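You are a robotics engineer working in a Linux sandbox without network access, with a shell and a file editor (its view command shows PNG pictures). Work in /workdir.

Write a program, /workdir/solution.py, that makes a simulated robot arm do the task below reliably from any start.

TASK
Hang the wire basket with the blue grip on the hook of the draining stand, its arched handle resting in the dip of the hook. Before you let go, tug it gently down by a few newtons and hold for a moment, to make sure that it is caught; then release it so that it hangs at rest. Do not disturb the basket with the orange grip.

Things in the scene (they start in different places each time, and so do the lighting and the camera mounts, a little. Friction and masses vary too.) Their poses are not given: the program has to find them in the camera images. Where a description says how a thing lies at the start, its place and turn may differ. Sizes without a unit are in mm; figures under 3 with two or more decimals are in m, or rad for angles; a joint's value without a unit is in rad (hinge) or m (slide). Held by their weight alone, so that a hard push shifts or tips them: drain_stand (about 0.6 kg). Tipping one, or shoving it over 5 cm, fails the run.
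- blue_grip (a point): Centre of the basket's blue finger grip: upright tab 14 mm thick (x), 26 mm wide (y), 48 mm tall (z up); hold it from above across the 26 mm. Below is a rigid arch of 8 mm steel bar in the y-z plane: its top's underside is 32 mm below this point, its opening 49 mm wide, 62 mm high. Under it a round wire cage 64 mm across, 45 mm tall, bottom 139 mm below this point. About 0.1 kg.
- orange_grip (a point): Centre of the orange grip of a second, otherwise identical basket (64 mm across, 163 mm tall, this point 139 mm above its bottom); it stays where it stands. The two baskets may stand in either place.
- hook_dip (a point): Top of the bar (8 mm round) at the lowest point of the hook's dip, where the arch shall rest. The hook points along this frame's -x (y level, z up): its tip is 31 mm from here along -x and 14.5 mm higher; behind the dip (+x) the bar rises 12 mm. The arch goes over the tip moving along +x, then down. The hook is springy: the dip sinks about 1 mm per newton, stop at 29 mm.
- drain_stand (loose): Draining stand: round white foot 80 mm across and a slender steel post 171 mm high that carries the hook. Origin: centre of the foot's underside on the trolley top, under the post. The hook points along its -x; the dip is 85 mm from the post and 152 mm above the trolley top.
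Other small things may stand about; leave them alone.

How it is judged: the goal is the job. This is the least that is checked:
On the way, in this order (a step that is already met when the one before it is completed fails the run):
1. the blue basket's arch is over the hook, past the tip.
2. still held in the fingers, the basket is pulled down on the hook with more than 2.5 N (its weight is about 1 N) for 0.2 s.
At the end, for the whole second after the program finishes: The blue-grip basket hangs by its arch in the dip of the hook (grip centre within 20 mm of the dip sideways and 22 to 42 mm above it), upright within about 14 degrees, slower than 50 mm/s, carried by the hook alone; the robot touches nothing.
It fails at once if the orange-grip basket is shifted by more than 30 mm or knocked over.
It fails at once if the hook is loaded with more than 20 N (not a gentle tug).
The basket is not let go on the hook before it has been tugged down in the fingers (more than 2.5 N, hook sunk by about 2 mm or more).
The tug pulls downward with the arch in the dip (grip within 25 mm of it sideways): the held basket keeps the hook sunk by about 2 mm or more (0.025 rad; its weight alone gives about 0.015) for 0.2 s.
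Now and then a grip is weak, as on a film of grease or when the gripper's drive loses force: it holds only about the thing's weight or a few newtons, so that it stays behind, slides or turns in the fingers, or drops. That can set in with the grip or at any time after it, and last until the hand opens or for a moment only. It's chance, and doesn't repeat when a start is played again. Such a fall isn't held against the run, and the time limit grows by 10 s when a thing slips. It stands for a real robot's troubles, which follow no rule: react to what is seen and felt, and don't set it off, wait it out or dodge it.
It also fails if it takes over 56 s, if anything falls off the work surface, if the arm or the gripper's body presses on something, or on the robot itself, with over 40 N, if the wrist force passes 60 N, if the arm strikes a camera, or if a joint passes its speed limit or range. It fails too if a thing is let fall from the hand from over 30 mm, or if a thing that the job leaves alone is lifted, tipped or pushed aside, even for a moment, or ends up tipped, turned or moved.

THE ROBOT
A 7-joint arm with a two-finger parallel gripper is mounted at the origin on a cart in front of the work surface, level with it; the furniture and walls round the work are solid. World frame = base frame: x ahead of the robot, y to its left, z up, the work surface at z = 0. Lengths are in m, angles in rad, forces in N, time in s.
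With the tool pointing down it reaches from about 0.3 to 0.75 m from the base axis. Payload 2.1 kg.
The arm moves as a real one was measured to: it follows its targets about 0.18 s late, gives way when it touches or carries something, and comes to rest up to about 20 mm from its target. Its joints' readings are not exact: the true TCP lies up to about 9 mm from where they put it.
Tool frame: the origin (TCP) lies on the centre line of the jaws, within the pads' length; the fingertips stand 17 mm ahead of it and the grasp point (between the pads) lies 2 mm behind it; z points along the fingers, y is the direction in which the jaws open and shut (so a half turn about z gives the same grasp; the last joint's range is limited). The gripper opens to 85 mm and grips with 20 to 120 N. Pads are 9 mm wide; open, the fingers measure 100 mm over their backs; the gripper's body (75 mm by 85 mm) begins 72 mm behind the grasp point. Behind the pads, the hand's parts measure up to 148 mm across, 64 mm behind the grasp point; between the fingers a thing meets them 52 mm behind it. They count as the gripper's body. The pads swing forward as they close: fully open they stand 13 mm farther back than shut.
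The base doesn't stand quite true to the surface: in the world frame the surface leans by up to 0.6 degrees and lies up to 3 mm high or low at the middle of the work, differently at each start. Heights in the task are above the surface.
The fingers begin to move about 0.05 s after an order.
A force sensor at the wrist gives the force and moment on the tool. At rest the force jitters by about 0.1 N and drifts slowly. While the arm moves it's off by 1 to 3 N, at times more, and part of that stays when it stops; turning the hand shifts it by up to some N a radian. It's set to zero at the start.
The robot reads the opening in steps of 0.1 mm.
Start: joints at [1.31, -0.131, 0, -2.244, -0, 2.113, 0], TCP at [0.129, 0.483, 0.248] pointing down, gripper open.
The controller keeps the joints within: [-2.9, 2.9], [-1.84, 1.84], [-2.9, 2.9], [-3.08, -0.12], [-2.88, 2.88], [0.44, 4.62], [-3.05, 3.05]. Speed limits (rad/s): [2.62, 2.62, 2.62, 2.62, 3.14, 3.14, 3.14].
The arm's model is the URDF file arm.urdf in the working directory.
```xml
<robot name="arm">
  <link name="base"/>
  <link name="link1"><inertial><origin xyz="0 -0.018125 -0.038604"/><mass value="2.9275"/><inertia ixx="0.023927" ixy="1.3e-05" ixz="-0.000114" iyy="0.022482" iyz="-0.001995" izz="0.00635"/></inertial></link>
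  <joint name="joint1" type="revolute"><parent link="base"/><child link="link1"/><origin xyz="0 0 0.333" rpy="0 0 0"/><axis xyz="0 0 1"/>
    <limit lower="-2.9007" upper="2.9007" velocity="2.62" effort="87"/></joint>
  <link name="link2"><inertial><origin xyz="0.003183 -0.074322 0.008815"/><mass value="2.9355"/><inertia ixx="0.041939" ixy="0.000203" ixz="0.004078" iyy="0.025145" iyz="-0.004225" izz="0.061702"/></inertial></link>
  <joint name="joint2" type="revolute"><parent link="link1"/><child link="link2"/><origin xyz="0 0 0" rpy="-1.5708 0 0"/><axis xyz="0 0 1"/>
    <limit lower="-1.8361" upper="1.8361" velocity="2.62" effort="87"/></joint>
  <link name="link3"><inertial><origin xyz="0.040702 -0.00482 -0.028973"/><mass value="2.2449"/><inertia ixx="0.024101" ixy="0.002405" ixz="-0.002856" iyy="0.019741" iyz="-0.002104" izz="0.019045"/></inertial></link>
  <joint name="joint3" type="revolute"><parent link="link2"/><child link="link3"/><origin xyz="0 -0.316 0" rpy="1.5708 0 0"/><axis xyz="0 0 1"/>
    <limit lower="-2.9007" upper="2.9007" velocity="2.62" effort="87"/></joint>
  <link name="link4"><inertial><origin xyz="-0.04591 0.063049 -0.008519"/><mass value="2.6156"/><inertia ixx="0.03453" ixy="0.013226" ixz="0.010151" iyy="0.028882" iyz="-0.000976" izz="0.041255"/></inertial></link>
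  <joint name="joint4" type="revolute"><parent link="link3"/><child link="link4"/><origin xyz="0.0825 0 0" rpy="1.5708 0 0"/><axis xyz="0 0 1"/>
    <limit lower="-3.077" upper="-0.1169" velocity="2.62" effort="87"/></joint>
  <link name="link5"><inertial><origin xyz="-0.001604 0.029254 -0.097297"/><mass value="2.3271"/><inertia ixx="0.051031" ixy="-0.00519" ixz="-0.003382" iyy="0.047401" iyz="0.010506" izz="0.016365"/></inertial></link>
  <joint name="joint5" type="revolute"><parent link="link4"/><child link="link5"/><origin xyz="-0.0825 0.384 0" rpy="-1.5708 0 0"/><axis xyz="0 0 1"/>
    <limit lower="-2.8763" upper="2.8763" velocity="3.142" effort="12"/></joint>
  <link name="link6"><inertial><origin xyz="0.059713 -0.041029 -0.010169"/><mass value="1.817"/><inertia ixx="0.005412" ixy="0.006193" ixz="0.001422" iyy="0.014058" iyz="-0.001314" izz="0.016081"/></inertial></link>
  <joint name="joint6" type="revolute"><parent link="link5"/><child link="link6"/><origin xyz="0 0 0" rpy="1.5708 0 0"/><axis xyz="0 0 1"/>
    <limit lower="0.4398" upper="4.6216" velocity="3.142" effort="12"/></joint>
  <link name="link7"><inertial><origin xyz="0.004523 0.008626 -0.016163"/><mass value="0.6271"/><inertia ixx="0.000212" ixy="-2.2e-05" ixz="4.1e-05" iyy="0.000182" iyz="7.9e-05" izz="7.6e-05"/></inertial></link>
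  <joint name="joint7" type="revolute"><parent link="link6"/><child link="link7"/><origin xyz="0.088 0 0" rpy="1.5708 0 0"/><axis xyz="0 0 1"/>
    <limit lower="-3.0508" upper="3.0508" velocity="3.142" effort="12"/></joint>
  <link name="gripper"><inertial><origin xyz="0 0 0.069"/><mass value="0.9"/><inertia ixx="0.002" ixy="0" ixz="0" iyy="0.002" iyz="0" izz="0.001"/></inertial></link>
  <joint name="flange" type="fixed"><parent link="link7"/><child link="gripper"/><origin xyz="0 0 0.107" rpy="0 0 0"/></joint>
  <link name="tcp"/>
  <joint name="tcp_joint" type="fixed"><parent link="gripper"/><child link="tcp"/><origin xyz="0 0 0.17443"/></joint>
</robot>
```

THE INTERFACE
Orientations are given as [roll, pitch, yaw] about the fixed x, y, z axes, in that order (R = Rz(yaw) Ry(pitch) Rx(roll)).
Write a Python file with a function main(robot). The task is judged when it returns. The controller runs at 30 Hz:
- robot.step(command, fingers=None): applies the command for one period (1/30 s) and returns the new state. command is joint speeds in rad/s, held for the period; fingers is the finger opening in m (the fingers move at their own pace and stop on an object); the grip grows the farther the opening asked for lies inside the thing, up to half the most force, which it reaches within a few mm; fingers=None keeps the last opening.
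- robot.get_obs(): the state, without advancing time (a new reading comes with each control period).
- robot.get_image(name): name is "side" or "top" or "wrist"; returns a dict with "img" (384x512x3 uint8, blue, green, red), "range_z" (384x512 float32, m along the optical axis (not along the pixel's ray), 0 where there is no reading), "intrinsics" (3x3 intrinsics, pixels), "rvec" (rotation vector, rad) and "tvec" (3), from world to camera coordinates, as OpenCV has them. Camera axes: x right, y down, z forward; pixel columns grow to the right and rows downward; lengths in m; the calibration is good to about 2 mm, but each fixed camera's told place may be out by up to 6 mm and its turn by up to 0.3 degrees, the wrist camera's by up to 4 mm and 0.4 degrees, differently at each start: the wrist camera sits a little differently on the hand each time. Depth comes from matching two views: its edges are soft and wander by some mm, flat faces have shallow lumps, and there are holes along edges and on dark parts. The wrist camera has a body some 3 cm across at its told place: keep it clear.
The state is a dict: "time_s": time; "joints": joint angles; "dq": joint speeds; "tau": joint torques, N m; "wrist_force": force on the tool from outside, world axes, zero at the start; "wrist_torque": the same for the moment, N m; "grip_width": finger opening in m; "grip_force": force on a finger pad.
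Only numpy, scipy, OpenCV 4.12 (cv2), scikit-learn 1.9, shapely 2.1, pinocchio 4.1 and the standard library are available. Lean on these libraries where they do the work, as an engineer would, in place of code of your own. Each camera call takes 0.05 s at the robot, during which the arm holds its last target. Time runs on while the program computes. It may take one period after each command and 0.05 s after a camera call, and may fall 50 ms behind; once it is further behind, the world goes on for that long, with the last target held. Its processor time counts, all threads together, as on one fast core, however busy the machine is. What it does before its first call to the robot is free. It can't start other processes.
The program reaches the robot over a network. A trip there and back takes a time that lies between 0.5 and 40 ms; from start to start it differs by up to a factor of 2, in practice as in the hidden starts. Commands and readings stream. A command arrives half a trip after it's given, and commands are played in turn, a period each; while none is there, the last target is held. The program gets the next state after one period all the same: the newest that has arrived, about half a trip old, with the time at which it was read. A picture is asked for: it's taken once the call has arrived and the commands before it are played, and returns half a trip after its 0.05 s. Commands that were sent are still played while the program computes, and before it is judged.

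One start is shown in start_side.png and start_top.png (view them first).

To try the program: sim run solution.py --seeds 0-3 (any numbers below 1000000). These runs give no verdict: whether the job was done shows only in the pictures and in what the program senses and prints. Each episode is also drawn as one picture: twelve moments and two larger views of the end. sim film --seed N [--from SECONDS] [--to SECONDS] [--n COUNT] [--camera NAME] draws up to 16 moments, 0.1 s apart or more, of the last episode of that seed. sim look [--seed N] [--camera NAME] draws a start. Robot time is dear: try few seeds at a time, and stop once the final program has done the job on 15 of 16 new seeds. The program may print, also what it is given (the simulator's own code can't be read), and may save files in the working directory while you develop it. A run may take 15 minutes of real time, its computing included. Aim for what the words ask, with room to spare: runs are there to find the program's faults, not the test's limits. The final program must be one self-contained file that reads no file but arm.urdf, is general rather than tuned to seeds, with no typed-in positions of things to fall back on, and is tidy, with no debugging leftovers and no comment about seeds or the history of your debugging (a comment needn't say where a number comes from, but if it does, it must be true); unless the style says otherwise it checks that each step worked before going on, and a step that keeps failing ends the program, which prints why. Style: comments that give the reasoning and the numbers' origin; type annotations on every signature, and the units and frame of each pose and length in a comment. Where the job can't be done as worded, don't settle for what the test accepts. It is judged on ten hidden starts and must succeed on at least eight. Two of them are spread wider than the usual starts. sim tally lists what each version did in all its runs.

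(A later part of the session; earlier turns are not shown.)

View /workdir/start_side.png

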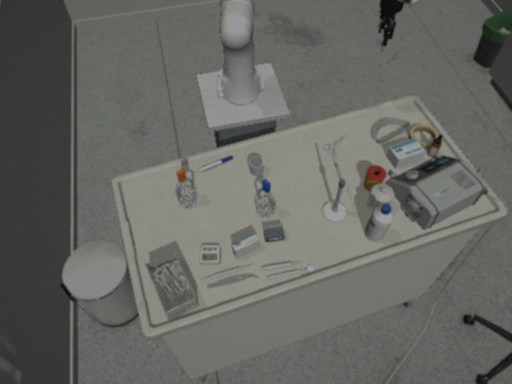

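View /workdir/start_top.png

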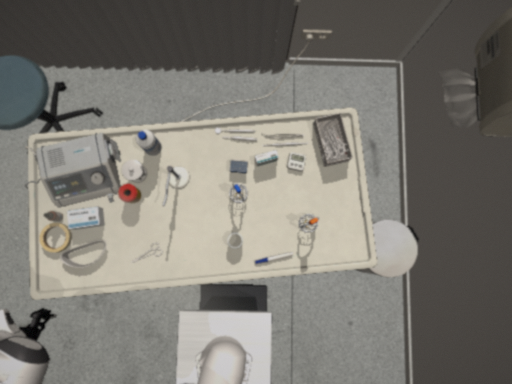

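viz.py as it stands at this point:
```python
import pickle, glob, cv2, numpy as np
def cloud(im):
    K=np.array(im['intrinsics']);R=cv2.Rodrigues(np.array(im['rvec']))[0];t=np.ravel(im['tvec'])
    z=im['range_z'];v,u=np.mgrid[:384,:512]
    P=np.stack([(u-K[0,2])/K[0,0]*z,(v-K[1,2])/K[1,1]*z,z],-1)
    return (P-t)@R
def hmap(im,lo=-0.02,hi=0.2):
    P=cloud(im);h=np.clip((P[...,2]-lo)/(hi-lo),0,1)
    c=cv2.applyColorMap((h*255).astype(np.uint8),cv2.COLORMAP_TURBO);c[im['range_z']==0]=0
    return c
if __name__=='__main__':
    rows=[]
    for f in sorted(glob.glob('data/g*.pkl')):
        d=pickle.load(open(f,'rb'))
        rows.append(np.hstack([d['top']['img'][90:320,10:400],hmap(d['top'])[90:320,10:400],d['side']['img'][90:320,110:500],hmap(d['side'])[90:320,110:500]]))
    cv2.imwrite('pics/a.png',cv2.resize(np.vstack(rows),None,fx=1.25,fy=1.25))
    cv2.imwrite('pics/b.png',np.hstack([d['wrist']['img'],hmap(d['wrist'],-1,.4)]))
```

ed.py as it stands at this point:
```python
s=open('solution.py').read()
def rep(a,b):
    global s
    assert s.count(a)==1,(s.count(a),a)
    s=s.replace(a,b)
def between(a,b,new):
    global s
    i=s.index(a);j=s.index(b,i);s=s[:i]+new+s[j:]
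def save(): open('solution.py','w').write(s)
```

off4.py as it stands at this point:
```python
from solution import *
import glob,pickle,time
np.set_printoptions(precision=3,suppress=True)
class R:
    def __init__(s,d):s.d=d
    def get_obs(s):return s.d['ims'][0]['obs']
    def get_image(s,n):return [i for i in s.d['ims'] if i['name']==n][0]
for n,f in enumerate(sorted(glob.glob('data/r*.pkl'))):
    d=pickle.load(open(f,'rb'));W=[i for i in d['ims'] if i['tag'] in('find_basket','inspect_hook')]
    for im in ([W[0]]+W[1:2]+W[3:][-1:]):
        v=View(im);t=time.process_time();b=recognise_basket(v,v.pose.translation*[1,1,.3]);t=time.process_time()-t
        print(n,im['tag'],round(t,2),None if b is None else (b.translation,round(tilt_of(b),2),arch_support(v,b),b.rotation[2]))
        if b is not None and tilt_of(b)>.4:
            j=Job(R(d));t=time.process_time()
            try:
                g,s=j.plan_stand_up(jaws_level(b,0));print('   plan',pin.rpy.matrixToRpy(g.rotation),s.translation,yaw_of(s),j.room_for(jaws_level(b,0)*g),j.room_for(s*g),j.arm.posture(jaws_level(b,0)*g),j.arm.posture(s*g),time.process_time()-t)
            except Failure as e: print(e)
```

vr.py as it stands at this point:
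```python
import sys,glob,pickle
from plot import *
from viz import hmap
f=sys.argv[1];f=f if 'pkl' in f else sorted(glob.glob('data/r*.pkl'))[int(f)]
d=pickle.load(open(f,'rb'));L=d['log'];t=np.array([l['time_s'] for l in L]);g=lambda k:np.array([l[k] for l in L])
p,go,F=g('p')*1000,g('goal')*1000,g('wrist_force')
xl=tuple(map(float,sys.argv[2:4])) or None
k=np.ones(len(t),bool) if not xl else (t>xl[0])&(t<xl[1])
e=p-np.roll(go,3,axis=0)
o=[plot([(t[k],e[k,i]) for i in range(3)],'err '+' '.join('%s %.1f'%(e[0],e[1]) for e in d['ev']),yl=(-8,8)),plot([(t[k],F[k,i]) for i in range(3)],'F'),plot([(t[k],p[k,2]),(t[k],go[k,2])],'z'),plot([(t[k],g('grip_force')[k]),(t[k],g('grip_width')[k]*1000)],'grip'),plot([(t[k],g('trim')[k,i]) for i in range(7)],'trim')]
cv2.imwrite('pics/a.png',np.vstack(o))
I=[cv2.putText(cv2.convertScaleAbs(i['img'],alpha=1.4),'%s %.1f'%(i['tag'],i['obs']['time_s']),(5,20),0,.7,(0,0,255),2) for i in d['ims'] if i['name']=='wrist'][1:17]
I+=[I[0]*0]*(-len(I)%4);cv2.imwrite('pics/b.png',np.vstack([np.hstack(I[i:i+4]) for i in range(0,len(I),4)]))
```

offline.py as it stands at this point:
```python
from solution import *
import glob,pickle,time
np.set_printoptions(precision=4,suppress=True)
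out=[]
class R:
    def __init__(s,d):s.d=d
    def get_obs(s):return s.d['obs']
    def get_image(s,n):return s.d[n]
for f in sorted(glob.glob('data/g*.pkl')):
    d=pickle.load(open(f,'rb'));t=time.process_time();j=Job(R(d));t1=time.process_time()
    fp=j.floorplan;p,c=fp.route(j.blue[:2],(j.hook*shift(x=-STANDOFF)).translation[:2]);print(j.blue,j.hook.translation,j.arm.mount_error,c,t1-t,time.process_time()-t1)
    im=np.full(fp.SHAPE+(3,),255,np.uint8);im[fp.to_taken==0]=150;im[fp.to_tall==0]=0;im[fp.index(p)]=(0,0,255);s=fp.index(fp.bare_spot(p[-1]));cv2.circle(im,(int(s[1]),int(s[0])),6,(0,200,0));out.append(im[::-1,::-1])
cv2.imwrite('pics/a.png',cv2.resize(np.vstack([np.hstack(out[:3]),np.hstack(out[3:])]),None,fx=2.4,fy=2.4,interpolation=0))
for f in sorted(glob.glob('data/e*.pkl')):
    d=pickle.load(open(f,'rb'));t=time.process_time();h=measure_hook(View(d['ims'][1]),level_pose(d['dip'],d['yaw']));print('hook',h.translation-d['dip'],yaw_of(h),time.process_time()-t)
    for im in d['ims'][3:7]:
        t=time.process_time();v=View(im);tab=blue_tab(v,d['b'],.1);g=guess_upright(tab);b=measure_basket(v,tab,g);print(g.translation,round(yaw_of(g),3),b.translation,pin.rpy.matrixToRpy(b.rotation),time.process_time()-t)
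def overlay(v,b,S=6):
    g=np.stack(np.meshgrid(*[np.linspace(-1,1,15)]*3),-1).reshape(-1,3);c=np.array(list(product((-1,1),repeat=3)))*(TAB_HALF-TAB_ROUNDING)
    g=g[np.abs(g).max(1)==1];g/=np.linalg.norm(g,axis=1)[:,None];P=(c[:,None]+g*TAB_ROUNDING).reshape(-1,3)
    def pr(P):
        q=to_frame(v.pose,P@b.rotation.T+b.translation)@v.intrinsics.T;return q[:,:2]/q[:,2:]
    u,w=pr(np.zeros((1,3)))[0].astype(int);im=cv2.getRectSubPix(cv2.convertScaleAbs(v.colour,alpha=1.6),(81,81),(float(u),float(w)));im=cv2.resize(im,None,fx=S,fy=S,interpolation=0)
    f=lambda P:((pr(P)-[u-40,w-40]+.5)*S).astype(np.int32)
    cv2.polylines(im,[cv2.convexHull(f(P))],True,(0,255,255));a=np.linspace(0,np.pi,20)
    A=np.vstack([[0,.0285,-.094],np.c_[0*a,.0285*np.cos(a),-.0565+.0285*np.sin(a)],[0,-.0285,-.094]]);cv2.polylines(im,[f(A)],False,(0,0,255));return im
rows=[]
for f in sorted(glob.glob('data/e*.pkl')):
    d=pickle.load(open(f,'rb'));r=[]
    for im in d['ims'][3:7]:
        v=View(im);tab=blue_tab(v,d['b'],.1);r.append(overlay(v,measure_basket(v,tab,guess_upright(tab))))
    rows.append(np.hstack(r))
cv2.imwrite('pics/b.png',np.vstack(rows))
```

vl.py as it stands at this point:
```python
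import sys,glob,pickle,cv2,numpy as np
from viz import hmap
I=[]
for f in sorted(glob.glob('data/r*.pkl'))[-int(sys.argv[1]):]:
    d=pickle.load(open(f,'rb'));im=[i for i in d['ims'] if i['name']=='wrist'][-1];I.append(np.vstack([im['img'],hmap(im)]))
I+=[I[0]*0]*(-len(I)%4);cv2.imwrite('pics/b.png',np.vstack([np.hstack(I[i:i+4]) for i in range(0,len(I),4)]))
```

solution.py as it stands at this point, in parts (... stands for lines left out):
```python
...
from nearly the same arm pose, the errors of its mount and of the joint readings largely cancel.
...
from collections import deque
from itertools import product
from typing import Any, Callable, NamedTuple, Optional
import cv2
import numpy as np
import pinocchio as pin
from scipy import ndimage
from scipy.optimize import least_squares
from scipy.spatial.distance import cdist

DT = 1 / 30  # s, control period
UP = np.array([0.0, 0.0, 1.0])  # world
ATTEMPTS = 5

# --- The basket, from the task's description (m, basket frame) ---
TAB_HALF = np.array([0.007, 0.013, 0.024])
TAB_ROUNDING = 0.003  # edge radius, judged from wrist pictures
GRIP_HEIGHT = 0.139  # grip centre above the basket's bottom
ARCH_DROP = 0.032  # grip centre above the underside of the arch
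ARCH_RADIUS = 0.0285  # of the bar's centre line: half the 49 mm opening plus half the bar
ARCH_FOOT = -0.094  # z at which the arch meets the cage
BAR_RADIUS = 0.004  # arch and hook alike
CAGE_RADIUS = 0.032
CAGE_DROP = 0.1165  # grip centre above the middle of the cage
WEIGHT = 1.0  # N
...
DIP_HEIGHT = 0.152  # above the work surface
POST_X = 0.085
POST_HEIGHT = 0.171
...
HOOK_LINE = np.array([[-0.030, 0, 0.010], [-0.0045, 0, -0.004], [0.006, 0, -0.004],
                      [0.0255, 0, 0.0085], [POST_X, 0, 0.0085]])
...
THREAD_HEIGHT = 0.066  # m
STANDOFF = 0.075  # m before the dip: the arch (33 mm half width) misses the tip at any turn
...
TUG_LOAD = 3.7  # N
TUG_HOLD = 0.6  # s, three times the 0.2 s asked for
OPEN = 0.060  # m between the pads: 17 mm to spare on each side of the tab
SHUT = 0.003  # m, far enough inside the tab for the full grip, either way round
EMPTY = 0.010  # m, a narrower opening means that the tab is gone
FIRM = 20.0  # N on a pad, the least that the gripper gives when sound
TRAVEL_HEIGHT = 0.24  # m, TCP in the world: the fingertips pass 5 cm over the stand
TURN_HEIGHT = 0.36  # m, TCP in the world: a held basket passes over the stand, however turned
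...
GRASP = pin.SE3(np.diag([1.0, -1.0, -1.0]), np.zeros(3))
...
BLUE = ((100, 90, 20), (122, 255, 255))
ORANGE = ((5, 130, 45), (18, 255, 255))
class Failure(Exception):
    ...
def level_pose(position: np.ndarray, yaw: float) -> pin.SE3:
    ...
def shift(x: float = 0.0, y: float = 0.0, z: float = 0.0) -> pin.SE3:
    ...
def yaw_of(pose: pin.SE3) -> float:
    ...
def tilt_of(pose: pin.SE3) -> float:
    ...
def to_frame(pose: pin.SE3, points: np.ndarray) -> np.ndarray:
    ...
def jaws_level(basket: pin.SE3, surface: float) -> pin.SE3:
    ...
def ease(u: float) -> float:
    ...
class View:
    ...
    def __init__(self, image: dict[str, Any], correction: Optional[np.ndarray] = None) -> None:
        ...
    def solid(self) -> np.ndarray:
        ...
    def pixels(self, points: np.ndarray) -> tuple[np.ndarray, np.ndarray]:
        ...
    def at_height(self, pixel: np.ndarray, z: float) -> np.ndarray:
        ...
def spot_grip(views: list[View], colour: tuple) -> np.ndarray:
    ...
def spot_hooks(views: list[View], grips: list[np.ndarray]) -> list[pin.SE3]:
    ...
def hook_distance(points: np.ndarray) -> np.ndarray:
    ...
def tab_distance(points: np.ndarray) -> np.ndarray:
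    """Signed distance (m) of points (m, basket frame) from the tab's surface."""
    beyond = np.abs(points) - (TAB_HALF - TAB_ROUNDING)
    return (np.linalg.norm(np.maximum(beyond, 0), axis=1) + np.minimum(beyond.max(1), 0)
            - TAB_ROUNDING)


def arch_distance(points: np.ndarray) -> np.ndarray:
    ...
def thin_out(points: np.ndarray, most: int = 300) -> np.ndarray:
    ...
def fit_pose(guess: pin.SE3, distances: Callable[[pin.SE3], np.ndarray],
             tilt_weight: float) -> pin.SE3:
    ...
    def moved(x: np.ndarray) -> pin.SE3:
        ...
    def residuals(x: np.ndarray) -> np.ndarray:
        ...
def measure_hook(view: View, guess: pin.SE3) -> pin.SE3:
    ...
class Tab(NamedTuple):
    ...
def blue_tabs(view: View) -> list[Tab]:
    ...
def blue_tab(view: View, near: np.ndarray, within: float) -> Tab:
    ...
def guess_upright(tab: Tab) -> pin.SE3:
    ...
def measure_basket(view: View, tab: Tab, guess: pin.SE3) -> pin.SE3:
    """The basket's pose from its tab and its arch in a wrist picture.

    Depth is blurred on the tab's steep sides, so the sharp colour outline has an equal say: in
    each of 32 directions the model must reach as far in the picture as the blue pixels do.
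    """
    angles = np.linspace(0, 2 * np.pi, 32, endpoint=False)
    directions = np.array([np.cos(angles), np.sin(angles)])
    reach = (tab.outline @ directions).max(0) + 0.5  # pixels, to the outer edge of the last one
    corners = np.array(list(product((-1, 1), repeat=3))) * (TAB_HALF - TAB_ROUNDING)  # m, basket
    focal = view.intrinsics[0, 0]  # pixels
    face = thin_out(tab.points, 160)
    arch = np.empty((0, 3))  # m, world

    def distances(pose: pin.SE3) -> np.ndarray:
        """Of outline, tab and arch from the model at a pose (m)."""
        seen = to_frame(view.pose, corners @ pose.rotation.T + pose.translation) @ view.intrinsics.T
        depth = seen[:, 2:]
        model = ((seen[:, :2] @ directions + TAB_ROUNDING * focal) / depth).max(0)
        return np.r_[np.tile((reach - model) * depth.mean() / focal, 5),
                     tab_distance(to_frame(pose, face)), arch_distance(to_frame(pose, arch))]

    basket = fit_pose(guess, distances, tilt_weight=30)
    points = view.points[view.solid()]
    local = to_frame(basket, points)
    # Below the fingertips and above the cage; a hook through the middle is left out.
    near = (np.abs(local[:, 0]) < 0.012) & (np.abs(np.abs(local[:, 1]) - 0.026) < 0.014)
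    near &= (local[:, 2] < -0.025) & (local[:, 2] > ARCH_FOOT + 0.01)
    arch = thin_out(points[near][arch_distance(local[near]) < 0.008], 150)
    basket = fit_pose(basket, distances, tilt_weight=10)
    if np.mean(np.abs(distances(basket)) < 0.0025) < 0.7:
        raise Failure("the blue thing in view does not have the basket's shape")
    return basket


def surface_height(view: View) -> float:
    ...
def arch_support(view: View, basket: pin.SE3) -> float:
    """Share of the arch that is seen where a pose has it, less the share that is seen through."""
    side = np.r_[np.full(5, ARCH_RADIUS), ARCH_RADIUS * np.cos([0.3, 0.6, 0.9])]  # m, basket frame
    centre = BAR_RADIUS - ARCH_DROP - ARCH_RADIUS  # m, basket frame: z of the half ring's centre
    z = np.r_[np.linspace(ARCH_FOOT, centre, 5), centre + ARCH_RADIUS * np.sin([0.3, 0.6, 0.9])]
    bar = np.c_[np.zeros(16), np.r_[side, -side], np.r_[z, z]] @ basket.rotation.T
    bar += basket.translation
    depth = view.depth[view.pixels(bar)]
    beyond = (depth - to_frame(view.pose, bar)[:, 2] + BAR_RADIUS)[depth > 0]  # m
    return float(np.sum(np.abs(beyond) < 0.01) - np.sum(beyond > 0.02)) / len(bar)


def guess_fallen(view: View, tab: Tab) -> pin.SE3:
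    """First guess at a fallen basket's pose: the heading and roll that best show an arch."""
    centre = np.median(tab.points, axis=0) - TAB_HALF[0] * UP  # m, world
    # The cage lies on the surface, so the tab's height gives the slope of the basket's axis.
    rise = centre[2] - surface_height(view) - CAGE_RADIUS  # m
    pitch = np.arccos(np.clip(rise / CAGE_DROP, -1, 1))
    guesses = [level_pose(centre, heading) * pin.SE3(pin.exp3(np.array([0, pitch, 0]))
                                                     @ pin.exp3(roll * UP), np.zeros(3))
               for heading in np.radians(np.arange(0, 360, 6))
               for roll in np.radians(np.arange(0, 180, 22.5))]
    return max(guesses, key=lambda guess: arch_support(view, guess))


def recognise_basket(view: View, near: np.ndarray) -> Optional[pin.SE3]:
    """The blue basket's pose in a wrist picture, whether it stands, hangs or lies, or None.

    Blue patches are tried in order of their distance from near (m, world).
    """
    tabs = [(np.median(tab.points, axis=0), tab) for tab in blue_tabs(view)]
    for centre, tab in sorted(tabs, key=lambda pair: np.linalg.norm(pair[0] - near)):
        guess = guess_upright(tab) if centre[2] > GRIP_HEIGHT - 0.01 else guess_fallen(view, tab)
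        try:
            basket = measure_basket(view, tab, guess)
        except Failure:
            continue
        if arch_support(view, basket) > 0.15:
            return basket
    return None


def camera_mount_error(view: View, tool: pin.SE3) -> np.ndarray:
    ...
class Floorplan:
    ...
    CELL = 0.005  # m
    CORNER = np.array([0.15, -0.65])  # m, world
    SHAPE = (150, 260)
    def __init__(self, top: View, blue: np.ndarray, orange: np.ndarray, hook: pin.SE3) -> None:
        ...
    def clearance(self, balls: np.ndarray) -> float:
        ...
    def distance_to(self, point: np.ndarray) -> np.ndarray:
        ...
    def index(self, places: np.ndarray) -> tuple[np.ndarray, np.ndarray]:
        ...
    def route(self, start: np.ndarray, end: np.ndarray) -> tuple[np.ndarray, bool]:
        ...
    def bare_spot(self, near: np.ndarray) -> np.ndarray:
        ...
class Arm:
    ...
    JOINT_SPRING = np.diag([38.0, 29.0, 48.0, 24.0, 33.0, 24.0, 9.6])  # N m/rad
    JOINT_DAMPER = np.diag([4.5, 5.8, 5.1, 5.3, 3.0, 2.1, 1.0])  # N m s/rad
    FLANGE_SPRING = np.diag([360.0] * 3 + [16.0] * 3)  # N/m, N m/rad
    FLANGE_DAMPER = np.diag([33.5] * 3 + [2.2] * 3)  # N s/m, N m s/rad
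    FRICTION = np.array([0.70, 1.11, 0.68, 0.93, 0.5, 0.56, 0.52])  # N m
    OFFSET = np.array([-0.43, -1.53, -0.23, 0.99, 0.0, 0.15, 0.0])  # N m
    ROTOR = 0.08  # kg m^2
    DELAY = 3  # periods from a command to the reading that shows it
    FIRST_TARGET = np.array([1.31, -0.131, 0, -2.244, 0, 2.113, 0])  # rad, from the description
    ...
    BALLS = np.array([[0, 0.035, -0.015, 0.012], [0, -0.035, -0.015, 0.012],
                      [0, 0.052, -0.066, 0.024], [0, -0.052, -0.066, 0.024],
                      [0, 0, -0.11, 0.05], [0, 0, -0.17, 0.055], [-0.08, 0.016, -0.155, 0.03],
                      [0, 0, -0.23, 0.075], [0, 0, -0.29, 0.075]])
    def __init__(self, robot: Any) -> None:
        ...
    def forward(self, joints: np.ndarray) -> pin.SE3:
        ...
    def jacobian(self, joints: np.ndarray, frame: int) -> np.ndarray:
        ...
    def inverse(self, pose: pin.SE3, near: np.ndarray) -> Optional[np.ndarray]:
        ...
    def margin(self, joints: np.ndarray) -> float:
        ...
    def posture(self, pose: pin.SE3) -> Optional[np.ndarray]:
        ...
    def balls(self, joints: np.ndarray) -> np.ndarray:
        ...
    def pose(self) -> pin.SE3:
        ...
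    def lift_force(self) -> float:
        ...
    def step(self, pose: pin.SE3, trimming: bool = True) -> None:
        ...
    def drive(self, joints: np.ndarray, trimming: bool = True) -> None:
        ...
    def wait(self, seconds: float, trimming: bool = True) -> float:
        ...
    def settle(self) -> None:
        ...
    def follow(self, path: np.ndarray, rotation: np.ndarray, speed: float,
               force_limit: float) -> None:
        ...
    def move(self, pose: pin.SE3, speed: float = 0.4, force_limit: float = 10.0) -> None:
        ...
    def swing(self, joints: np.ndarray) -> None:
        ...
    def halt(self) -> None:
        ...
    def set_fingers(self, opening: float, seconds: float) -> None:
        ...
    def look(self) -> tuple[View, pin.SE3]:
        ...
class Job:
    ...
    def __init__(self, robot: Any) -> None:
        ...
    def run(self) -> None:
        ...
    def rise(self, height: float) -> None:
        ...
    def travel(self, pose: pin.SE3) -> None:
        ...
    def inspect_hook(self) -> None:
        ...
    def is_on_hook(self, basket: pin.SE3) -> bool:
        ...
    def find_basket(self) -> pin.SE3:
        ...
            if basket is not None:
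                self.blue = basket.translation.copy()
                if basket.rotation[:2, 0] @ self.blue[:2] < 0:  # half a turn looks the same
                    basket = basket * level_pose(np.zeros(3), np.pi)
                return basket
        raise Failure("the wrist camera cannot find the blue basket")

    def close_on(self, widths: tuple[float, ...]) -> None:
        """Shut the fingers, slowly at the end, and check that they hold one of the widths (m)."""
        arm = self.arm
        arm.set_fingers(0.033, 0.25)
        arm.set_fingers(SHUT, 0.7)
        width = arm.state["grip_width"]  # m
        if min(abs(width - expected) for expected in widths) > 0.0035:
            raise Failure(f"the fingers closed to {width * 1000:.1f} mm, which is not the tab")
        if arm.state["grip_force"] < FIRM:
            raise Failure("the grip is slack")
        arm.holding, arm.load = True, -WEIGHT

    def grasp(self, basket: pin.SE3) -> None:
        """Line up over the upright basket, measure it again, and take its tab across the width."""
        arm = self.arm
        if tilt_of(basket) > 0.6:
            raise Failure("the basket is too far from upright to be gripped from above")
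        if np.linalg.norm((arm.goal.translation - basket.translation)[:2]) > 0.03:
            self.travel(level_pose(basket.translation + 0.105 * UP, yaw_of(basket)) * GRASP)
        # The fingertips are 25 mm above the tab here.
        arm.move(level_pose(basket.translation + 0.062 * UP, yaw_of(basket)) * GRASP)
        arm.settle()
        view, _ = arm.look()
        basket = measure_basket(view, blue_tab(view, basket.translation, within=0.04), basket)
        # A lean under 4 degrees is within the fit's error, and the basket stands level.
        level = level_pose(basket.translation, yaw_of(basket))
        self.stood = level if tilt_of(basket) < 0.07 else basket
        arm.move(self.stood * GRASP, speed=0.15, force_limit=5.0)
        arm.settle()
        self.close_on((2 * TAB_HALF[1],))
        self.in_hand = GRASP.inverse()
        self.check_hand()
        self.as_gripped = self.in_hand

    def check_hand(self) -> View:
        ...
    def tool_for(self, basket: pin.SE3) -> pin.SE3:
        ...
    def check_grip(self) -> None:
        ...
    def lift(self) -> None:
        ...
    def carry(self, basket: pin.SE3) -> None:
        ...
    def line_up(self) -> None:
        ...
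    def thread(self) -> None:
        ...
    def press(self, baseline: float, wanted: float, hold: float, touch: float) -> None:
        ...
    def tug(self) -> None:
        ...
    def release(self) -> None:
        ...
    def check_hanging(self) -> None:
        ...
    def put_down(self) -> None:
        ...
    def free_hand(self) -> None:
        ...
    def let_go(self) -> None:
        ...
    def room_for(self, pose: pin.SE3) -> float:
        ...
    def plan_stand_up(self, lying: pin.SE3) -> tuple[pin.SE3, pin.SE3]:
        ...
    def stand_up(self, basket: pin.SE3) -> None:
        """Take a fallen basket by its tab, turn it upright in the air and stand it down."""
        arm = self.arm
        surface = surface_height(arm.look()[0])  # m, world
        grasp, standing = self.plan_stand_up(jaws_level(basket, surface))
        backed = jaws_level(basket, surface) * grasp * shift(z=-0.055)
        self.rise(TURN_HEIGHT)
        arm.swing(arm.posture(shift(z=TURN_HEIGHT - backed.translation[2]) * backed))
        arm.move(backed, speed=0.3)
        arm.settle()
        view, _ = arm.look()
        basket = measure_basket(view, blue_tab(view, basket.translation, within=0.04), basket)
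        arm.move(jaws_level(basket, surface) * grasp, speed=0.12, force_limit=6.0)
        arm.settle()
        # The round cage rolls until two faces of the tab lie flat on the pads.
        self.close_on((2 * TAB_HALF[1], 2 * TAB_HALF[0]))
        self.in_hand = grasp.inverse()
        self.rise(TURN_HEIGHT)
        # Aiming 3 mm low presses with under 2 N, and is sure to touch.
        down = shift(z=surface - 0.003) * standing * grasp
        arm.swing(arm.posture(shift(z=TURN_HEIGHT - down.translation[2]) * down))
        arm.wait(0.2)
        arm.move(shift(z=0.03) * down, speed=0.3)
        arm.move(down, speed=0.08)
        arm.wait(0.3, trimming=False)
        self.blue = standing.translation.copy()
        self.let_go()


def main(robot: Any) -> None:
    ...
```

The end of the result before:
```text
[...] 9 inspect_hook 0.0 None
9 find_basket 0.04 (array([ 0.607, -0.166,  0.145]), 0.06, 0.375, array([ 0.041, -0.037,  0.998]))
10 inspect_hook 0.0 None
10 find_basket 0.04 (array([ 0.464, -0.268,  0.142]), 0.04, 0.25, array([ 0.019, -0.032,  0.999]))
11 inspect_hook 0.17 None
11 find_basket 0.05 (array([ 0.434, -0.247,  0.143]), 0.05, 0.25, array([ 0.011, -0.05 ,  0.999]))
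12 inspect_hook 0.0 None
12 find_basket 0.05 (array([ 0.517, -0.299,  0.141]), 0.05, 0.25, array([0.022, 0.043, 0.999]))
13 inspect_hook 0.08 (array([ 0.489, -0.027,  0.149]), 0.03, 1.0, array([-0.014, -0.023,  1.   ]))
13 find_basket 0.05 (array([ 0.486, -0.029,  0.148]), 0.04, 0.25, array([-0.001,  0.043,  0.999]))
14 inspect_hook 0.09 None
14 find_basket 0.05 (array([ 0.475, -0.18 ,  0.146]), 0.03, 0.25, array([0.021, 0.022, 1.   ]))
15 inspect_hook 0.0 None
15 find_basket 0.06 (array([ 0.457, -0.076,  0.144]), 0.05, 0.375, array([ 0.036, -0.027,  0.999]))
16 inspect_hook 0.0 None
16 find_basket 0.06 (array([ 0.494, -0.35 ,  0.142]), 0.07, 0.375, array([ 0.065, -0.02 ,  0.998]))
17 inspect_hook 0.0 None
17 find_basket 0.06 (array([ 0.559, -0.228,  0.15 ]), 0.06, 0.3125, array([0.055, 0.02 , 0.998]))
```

```bash
cd /workdir; cat > off5.py <<'E'
from solution import *
import glob,pickle
from viz import hmap
exec(open('offline.py').read().split('def overlay')[1].split('rows=[]')[0].join(['def overlay','']).replace('(81,81)','(161,161)').replace('-40','-80').replace('S=6','S=3'))
o=[]
for n in 3,4:
    d=pickle.load(open(sorted(glob.glob('data/r*.pkl'))[n],'rb'));im=d['ims'][-1];v=View(im);r=[]
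    tab=max([t for t in blue_tabs(v) if np.median(t.points[:,2])>.035],key=lambda t:len(t.points));g=guess_fallen(v,tab);b=measure_basket(v,tab,g)
    print(arch_support(v,g),arch_support(v,b),g.rotation[2],b.rotation[2],surface_height(v))
    r=[overlay(v,g),overlay(v,b)];v.colour=(hmap(im)/1.6).astype(np.uint8);o.append(np.hstack(r+[overlay(v,b)]))
cv2.imwrite('pics/b.png',np.vstack(o))
E
python3 off5.py
```

View /workdir/pics/b.png

```text
0.875 0.9375 [ 0.92366515  0.38259463 -0.02154134] [ 0.94844746  0.31690533 -0.00429382] 0.0044182417914271355
0.625 0.3125 [-0.92381281  0.38265579 -0.01201814] [-0.82969338  0.5534715  -0.07265118] 0.003529510460793972
```

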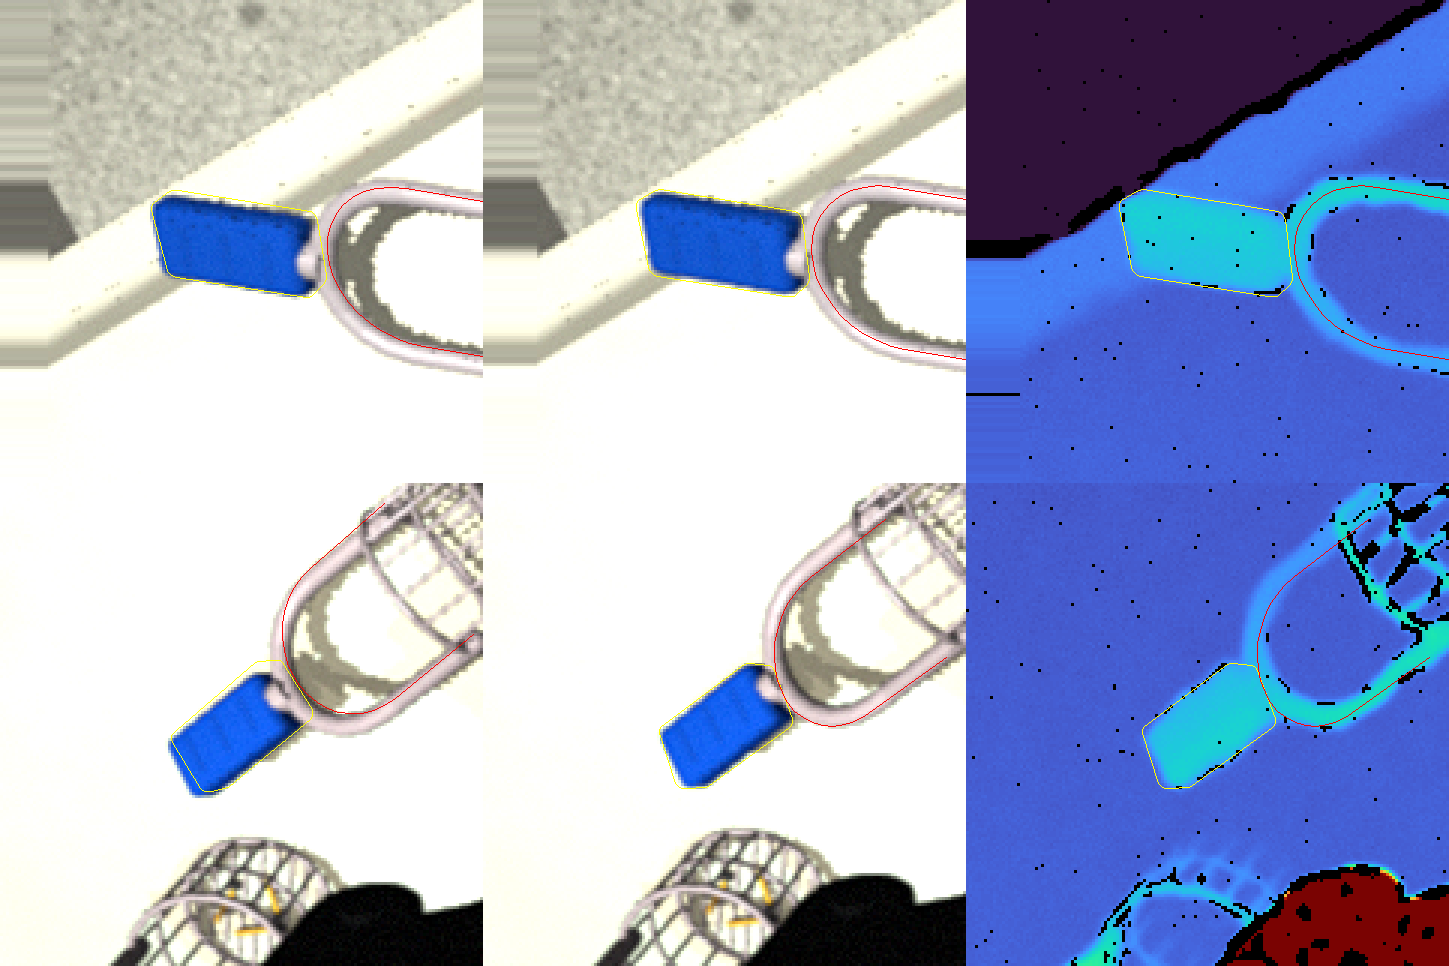

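```bash
cd /workdir; python3 - <<'E'
from ed import *
rep("TAB_ROUNDING = 0.003  # edge radius, judged from wrist pictures\n","""# As wrist pictures show the blue part: rounded edges, and a steel neck in place of its lowest 4 mm.
TAB_ROUNDING = 0.003
BLUE_CENTRE = np.array([0.0, 0.0, 0.002])
BLUE_CORE = TAB_HALF - BLUE_CENTRE - TAB_ROUNDING  # half sizes inside the rounding
""")
rep("beyond = np.abs(points) - (TAB_HALF - TAB_ROUNDING)","beyond = np.abs(points - BLUE_CENTRE) - BLUE_CORE")
rep("* (TAB_HALF - TAB_ROUNDING)  # m, basket","* BLUE_CORE + BLUE_CENTRE  # m, basket")
rep('''    """Share of the arch that is seen where a pose has it, less the share that is seen through."""
''','''    """How well a picture bears out the arch of a basket at a pose, from -1 to 1.

    Where the arch is seen it counts 1, where something hides it 0.4, where it is seen through -1.
    """
''')
rep("    return float(np.sum(np.abs(beyond) < 0.01) - np.sum(beyond > 0.02)) / len(bar)","    return float(np.select([beyond < -0.008, beyond < 0.008, beyond > 0.016],\n                           [0.4, 1, -1]).sum()) / len(bar)")
rep("> 0.15:\n            return basket","> 0.35:\n            return basket")
rep("np.arange(0, 180, 22.5)","np.arange(0, 180, 15)")
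rep("A lean under 4 degrees","A lean under 5 degrees");rep("tilt_of(basket) < 0.07","tilt_of(basket) < 0.09")
rep('''    def close_on(self, widths: tuple[float, ...]) -> None:
        """Shut the fingers, slowly at the end, and check that they hold one of the widths (m)."""''','''    def close_on(self, least: float, most: float) -> None:
        """Shut the fingers, slowly at the end, and check that they hold least to most (m)."""''')
rep("if min(abs(width - expected) for expected in widths) > 0.0035:","if not least < width < most:")
rep("self.close_on((2 * TAB_HALF[1],))","self.close_on(0.023, 0.028)  # the pads give about 1.5 mm on the 26 mm tab")
rep('''        # The round cage rolls until two faces of the tab lie flat on the pads.
        self.close_on((2 * TAB_HALF[1], 2 * TAB_HALF[0]))''','''        self.close_on(0.011, 0.031)  # the basket may have rolled: from the thickness to the diagonal''')
save()
E
OMP_NUM_THREADS=1 python3 off4.py | grep -v "hook.*None"; cat solution.py harness.py inj_drop.py > dev.py; sim run dev.py --seeds 3-6 | grep -v "printed\|drawn"
```

```text
0 find_basket 0.09 (array([ 0.438, -0.063,  0.144]), 0.05, 0.5874999999999999, array([0.04 , 0.028, 0.999]))
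1 find_basket 0.05 (array([ 0.411, -0.356,  0.139]), 0.03, 0.625, array([ 0.033, -0.004,  0.999]))
2 find_basket 0.05 (array([ 0.562, -0.285,  0.146]), 0.03, 0.6625, array([ 0.024, -0.025,  0.999]))
3 find_basket 0.07 (array([ 0.419, -0.241,  0.14 ]), 0.04, 0.6625000000000001, array([0.044, 0.007, 0.999]))
3 find_basket 0.52 (array([ 0.329, -0.348,  0.033]), 1.57, 0.925, array([0.946, 0.324, 0.005]))
   plan [-3.142  0.785  0.   ] [ 0.37  -0.355  0.139] 3.141592653589793 0.05206204287315559 0.06860660165955625 [-1.118  0.507  0.    -2.076  0.7    1.982 -2.634] [-0.938 -0.027  0.    -2.583  1.496  2.533  0.895] 0.06448623499999995
4 find_basket 0.06 (array([ 0.439, -0.124,  0.14 ]), 0.04, 0.55, array([ 0.025, -0.025,  0.999]))
4 find_basket 0.49 (array([ 0.481, -0.281,  0.034]), 1.56, 0.9375, array([-0.882,  0.472,  0.013]))
the basket has fallen over where the hand has no room to stand it up
5 find_basket 0.06 (array([ 0.573, -0.253,  0.144]), 0.03, 0.7000000000000001, array([ 0.033, -0.002,  0.999]))
5 find_basket 0.0 None
6 find_basket 0.05 (array([ 0.401, -0.383,  0.15 ]), 0.03, 0.5250000000000001, array([0.027, 0.008, 1.   ]))
6 find_basket 0.49 None
7 find_basket 0.07 (array([ 0.607, -0.166,  0.145]), 0.05, 0.5125, array([ 0.032, -0.035,  0.999]))
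9 find_basket 0.07 (array([ 0.607, -0.166,  0.145]), 0.05, 0.5125, array([ 0.032, -0.035,  0.999]))
10 find_basket 0.05 (array([ 0.464, -0.268,  0.142]), 0.03, 0.5875, array([ 0.008, -0.031,  0.999]))
11 find_basket 0.04 (array([ 0.433, -0.247,  0.143]), 0.05, 0.46250000000000013, array([ 0.009, -0.045,  0.999]))
12 find_basket 0.05 (array([ 0.517, -0.299,  0.141]), 0.04, 0.48750000000000004, array([0.019, 0.037, 0.999]))
13 inspect_hook 0.08 (array([ 0.489, -0.027,  0.147]), 0.02, 1.0, array([-0.013, -0.018,  1.   ]))
13 find_basket 0.05 (array([ 0.485, -0.029,  0.147]), 0.04, 0.55, array([0.001, 0.039, 0.999]))
14 find_basket 0.09 (array([ 0.474, -0.18 ,  0.146]), 0.02, 0.5125, array([0.016, 0.019, 1.   ]))
15 find_basket 0.06 (array([ 0.457, -0.076,  0.144]), 0.04, 0.6000000000000001, array([ 0.028, -0.023,  0.999]))
16 find_basket 0.07 (array([ 0.494, -0.35 ,  0.142]), 0.06, 0.6000000000000001, array([ 0.052, -0.021,  0.998]))
17 find_basket 0.12 (array([ 0.559, -0.228,  0.15 ]), 0.05, 0.55, array([0.05 , 0.013, 0.999]))
seed 3: ran (20.42 s, 0.72 s of it while the program computed)
  peaks (forces smoothed over 0.04 s; joint_speed as a share of its limit): {'wrist_N': 2.76, 'joint_speed': 0.44}
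    INJECT drop at 10.9083 [0.416 0.045 0.222]
    Attempt 1, at 11.3 s: the basket slipped out of the fingers.
    Attempt 2, at 15.9 s: the basket has fallen over where the hand has no room to stand it up.
    Attempt 3, at 17.4 s: the basket has fallen over where the hand has no room to stand it up.
    Attempt 4, at 18.1 s: the basket has fallen over where the hand has no room to stand it up.
    Attempt 5, at 18.8 s: the basket has fallen over where the hand has no room to stand it up.
    Giving up: 5 attempts failed.
    hook [0.498 0.088 0.155] -0.04 stood [ 0.419 -0.24   0.14 ] -0.32 mount [ 0.3 -0.4  0. ]
    inspect_hook 2.4 | find_basket 4.2 | grasp 7.4 [-0.8, 0.3, -0.8, 0.1, -1.9, -0.6] | lift 8.1 | carry 11.3 | free_hand 12.5 | find_basket 15.9 | stand_up 15.9 | free_hand 15.9 | find_basket 17.4 | stand_up 17.4 | free_hand 17.4 | find_basket 18.1 | stand_up 18.1 | free_hand 18.1 | find_basket 18.8 | stand_up 18.8
    data/r1799217953421275668.pkl
seed 4: ran (48.45 s, 0.19 s of it while the program computed)
  peaks (forces smoothed over 0.04 s; joint_speed as a share of its limit): {'wrist_N': 3.09, 'joint_speed': 0.54}
    INJECT drop at 10.3417 [ 0.596 -0.082  0.223]
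    Attempt 1, at 10.8 s: the basket slipped out of the fingers.
    The basket hangs: grip 2.0 mm beside and 30.1 mm above the dip, leaning 1.5 degrees.
    hook [0.623 0.1   0.157] -0.01 stood [0.447 0.086 0.143] 0.37 mount [ 0.7 -0.4  0. ]
    inspect_hook 2.7 | find_basket 4.4 | grasp 7.5 [-1.4, 0.0, -0.5, -0.2, -1.1, -0.8] | lift 8.3 | carry 10.8 | free_hand 11.9 | find_basket 12.8 | stand_up 28.2 | find_basket 31.5 | grasp 34.5 [-0.3, 0.1, -0.7, -0.2, -1.0, -0.4] | lift 35.3 | carry 37.1 | line_up 37.5 | thread 39.1 | tug 44.3 [-0.2, -0.0, -0.7, -0.3, -0.8, -0.5] | release 46.5 | check_hanging 47.0
    tug peak [0.05 0.04 3.97] min grip force 0.0
    data/r1799218035729643898.pkl
seed 5: ran (51.15 s, 0.19 s of it while the program computed)
  peaks (forces smoothed over 0.04 s; joint_speed as a share of its limit): {'wrist_N': 8.9, 'joint_speed': 0.54}
    INJECT drop at 11.125 [0.417 0.158 0.222]
    Attempt 1, at 11.6 s: the basket slipped out of the fingers.
    The basket hangs: grip 1.8 mm beside and 30.1 mm above the dip, leaning 2.6 degrees.
    hook [0.514 0.174 0.156] -0.03 stood [0.367 0.347 0.144] 0.03 mount [2.3 0.6 0. ]
    inspect_hook 2.2 | find_basket 3.8 | grasp 7.8 [0.1, 0.1, -0.5, -0.1, -0.9, 0.8] | lift 8.5 | carry 11.6 | free_hand 12.7 | find_basket 13.7 | stand_up 29.8 | find_basket 32.9 | grasp 36.3 [-1.1, 0.2, -0.7, 0.2, -1.3, -0.2] | lift 37.0 | carry 39.5 | line_up 39.9 | thread 41.5 | tug 47.0 [-1.1, 0.1, -0.7, 0.1, -1.2, -0.0] | release 49.2 | check_hanging 49.6
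    tug peak [-0.07  0.13  4.07] min grip force 0.0
    data/r1799218038020705992.pkl
seed 6: ran (39.24 s, 0.13 s of it while the program computed)
  peaks (forces smoothed over 0.04 s; joint_speed as a share of its limit): {'wrist_N': 3.96, 'joint_speed': 0.55}
    INJECT drop at 11.0083 [ 0.424 -0.224  0.23 ]
    Attempt 1, at 11.4 s: the basket slipped out of the fingers.
    Attempt 2, at 17.6 s: the grip is slack.
    The basket hangs: grip 1.3 mm beside and 30.3 mm above the dip, leaning 1.8 degrees.
    hook [0.537 0.147 0.163] -0.29 stood [ 0.43  -0.197  0.149] -0.97 mount [-0.   0.5  0. ]
    inspect_hook 2.4 | find_basket 4.7 | grasp 7.9 [-1.6, 0.2, -0.6, -0.3, -1.0, -0.2] | lift 8.7 | carry 11.4 | free_hand 12.6 | find_basket 13.4 | grasp 17.6 [-1.6, 0.2, -0.6, -0.3, -1.0, -0.6] | free_hand 18.8 | find_basket 20.0 | grasp 23.2 [-1.2, 0.2, -1.0, -0.4, -1.0, 1.0] | lift 23.9 | carry 27.7 | line_up 28.1 | thread 29.7 | tug 35.1 [-1.2, 0.1, -1.0, -0.3, -0.9, 0.8] | release 37.3 | check_hanging 37.7
    tug peak [-0.15  0.35  4.12] min grip force 0.0
    data/r1799218006826626071.pkl
4 run
```

```bash
cd /workdir; sim tally | tail -2; sim film --seed 5 --from 13 --to 32 --n 16 --camera side; ls -t pics | head -6; python3 vr.py data/r1799218038020705992.pkl
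```

View /workdir/pics/a.png

```text
version 6, dev.py: 4 runs, on seeds 3-6; peak wrist force 9 N, highest fall 58 mm, largest shift of a thing to be left alone 0 mm
The program as it stands hasn't run.
picture: /workdir/pics/part_1_5.png
part_1_5.png
film_31_6.png
film_31_5.png
film_31_4.png
film_31_3.png
b.png
```

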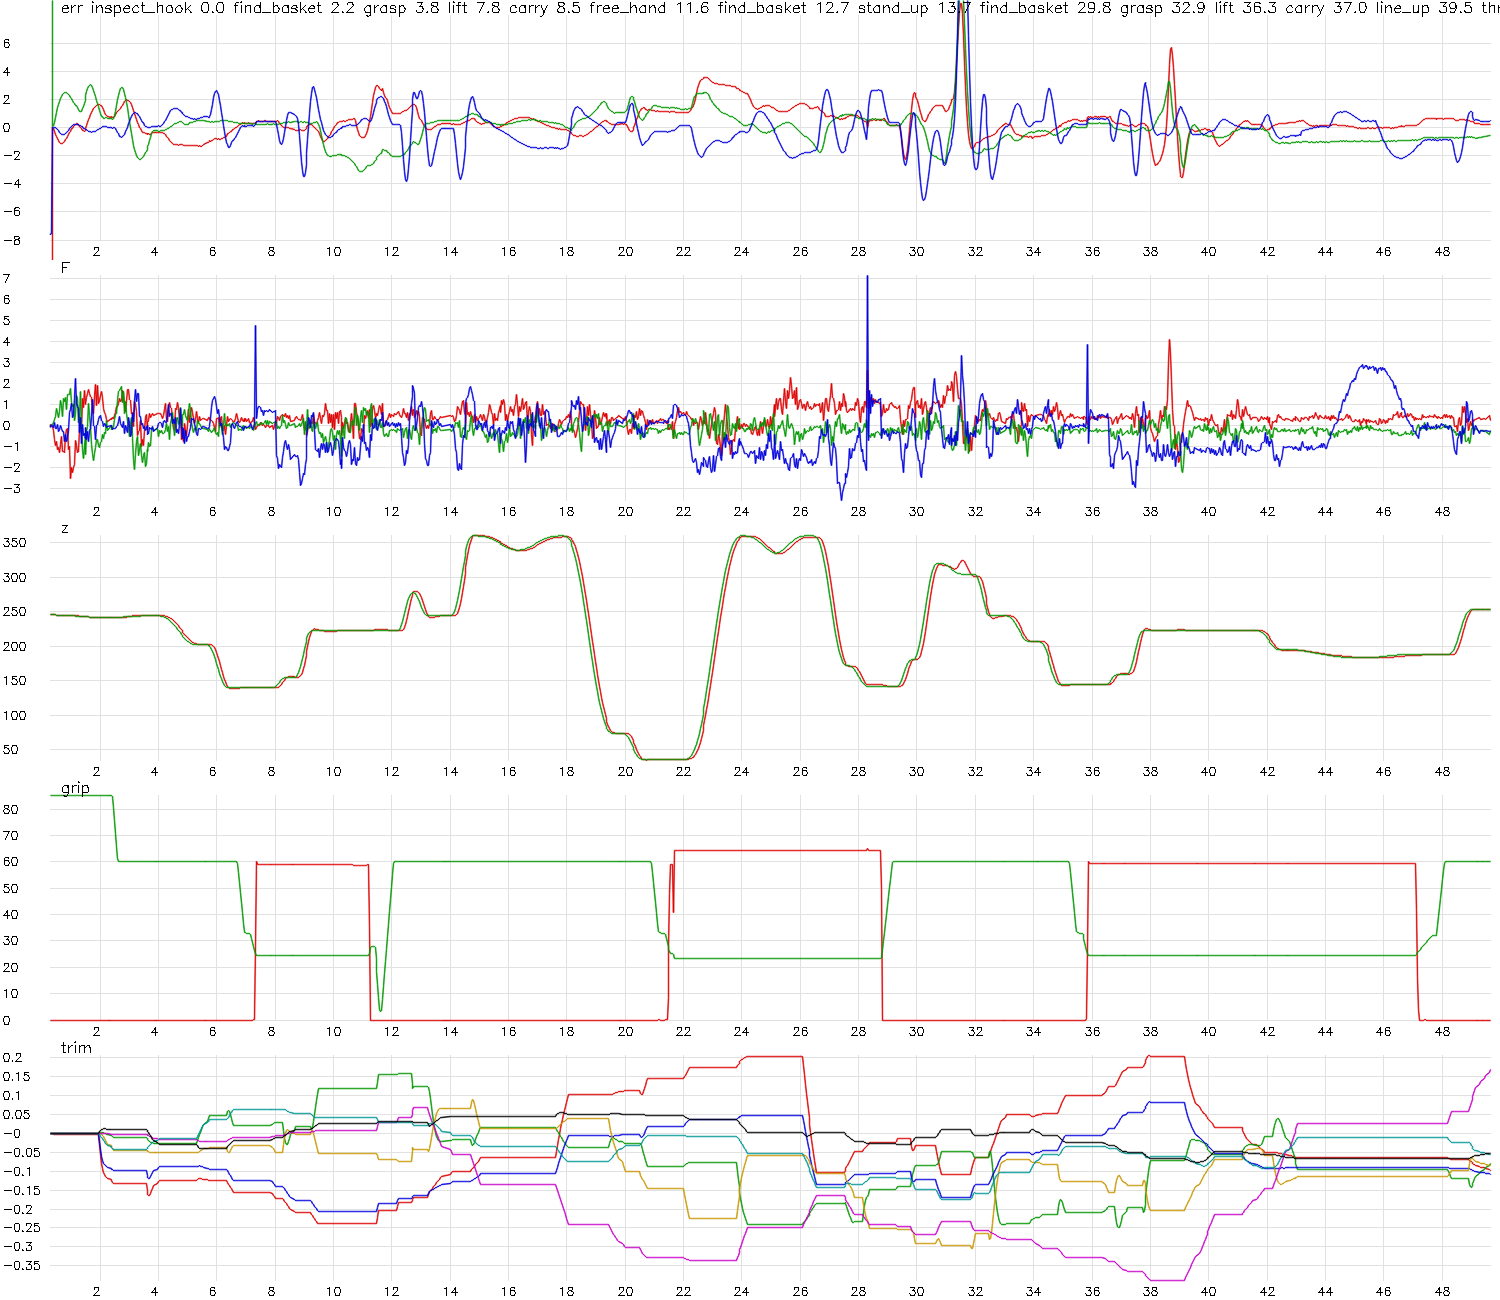

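View /workdir/pics/part_1_5.png

View /workdir/pics/film_31_3.png

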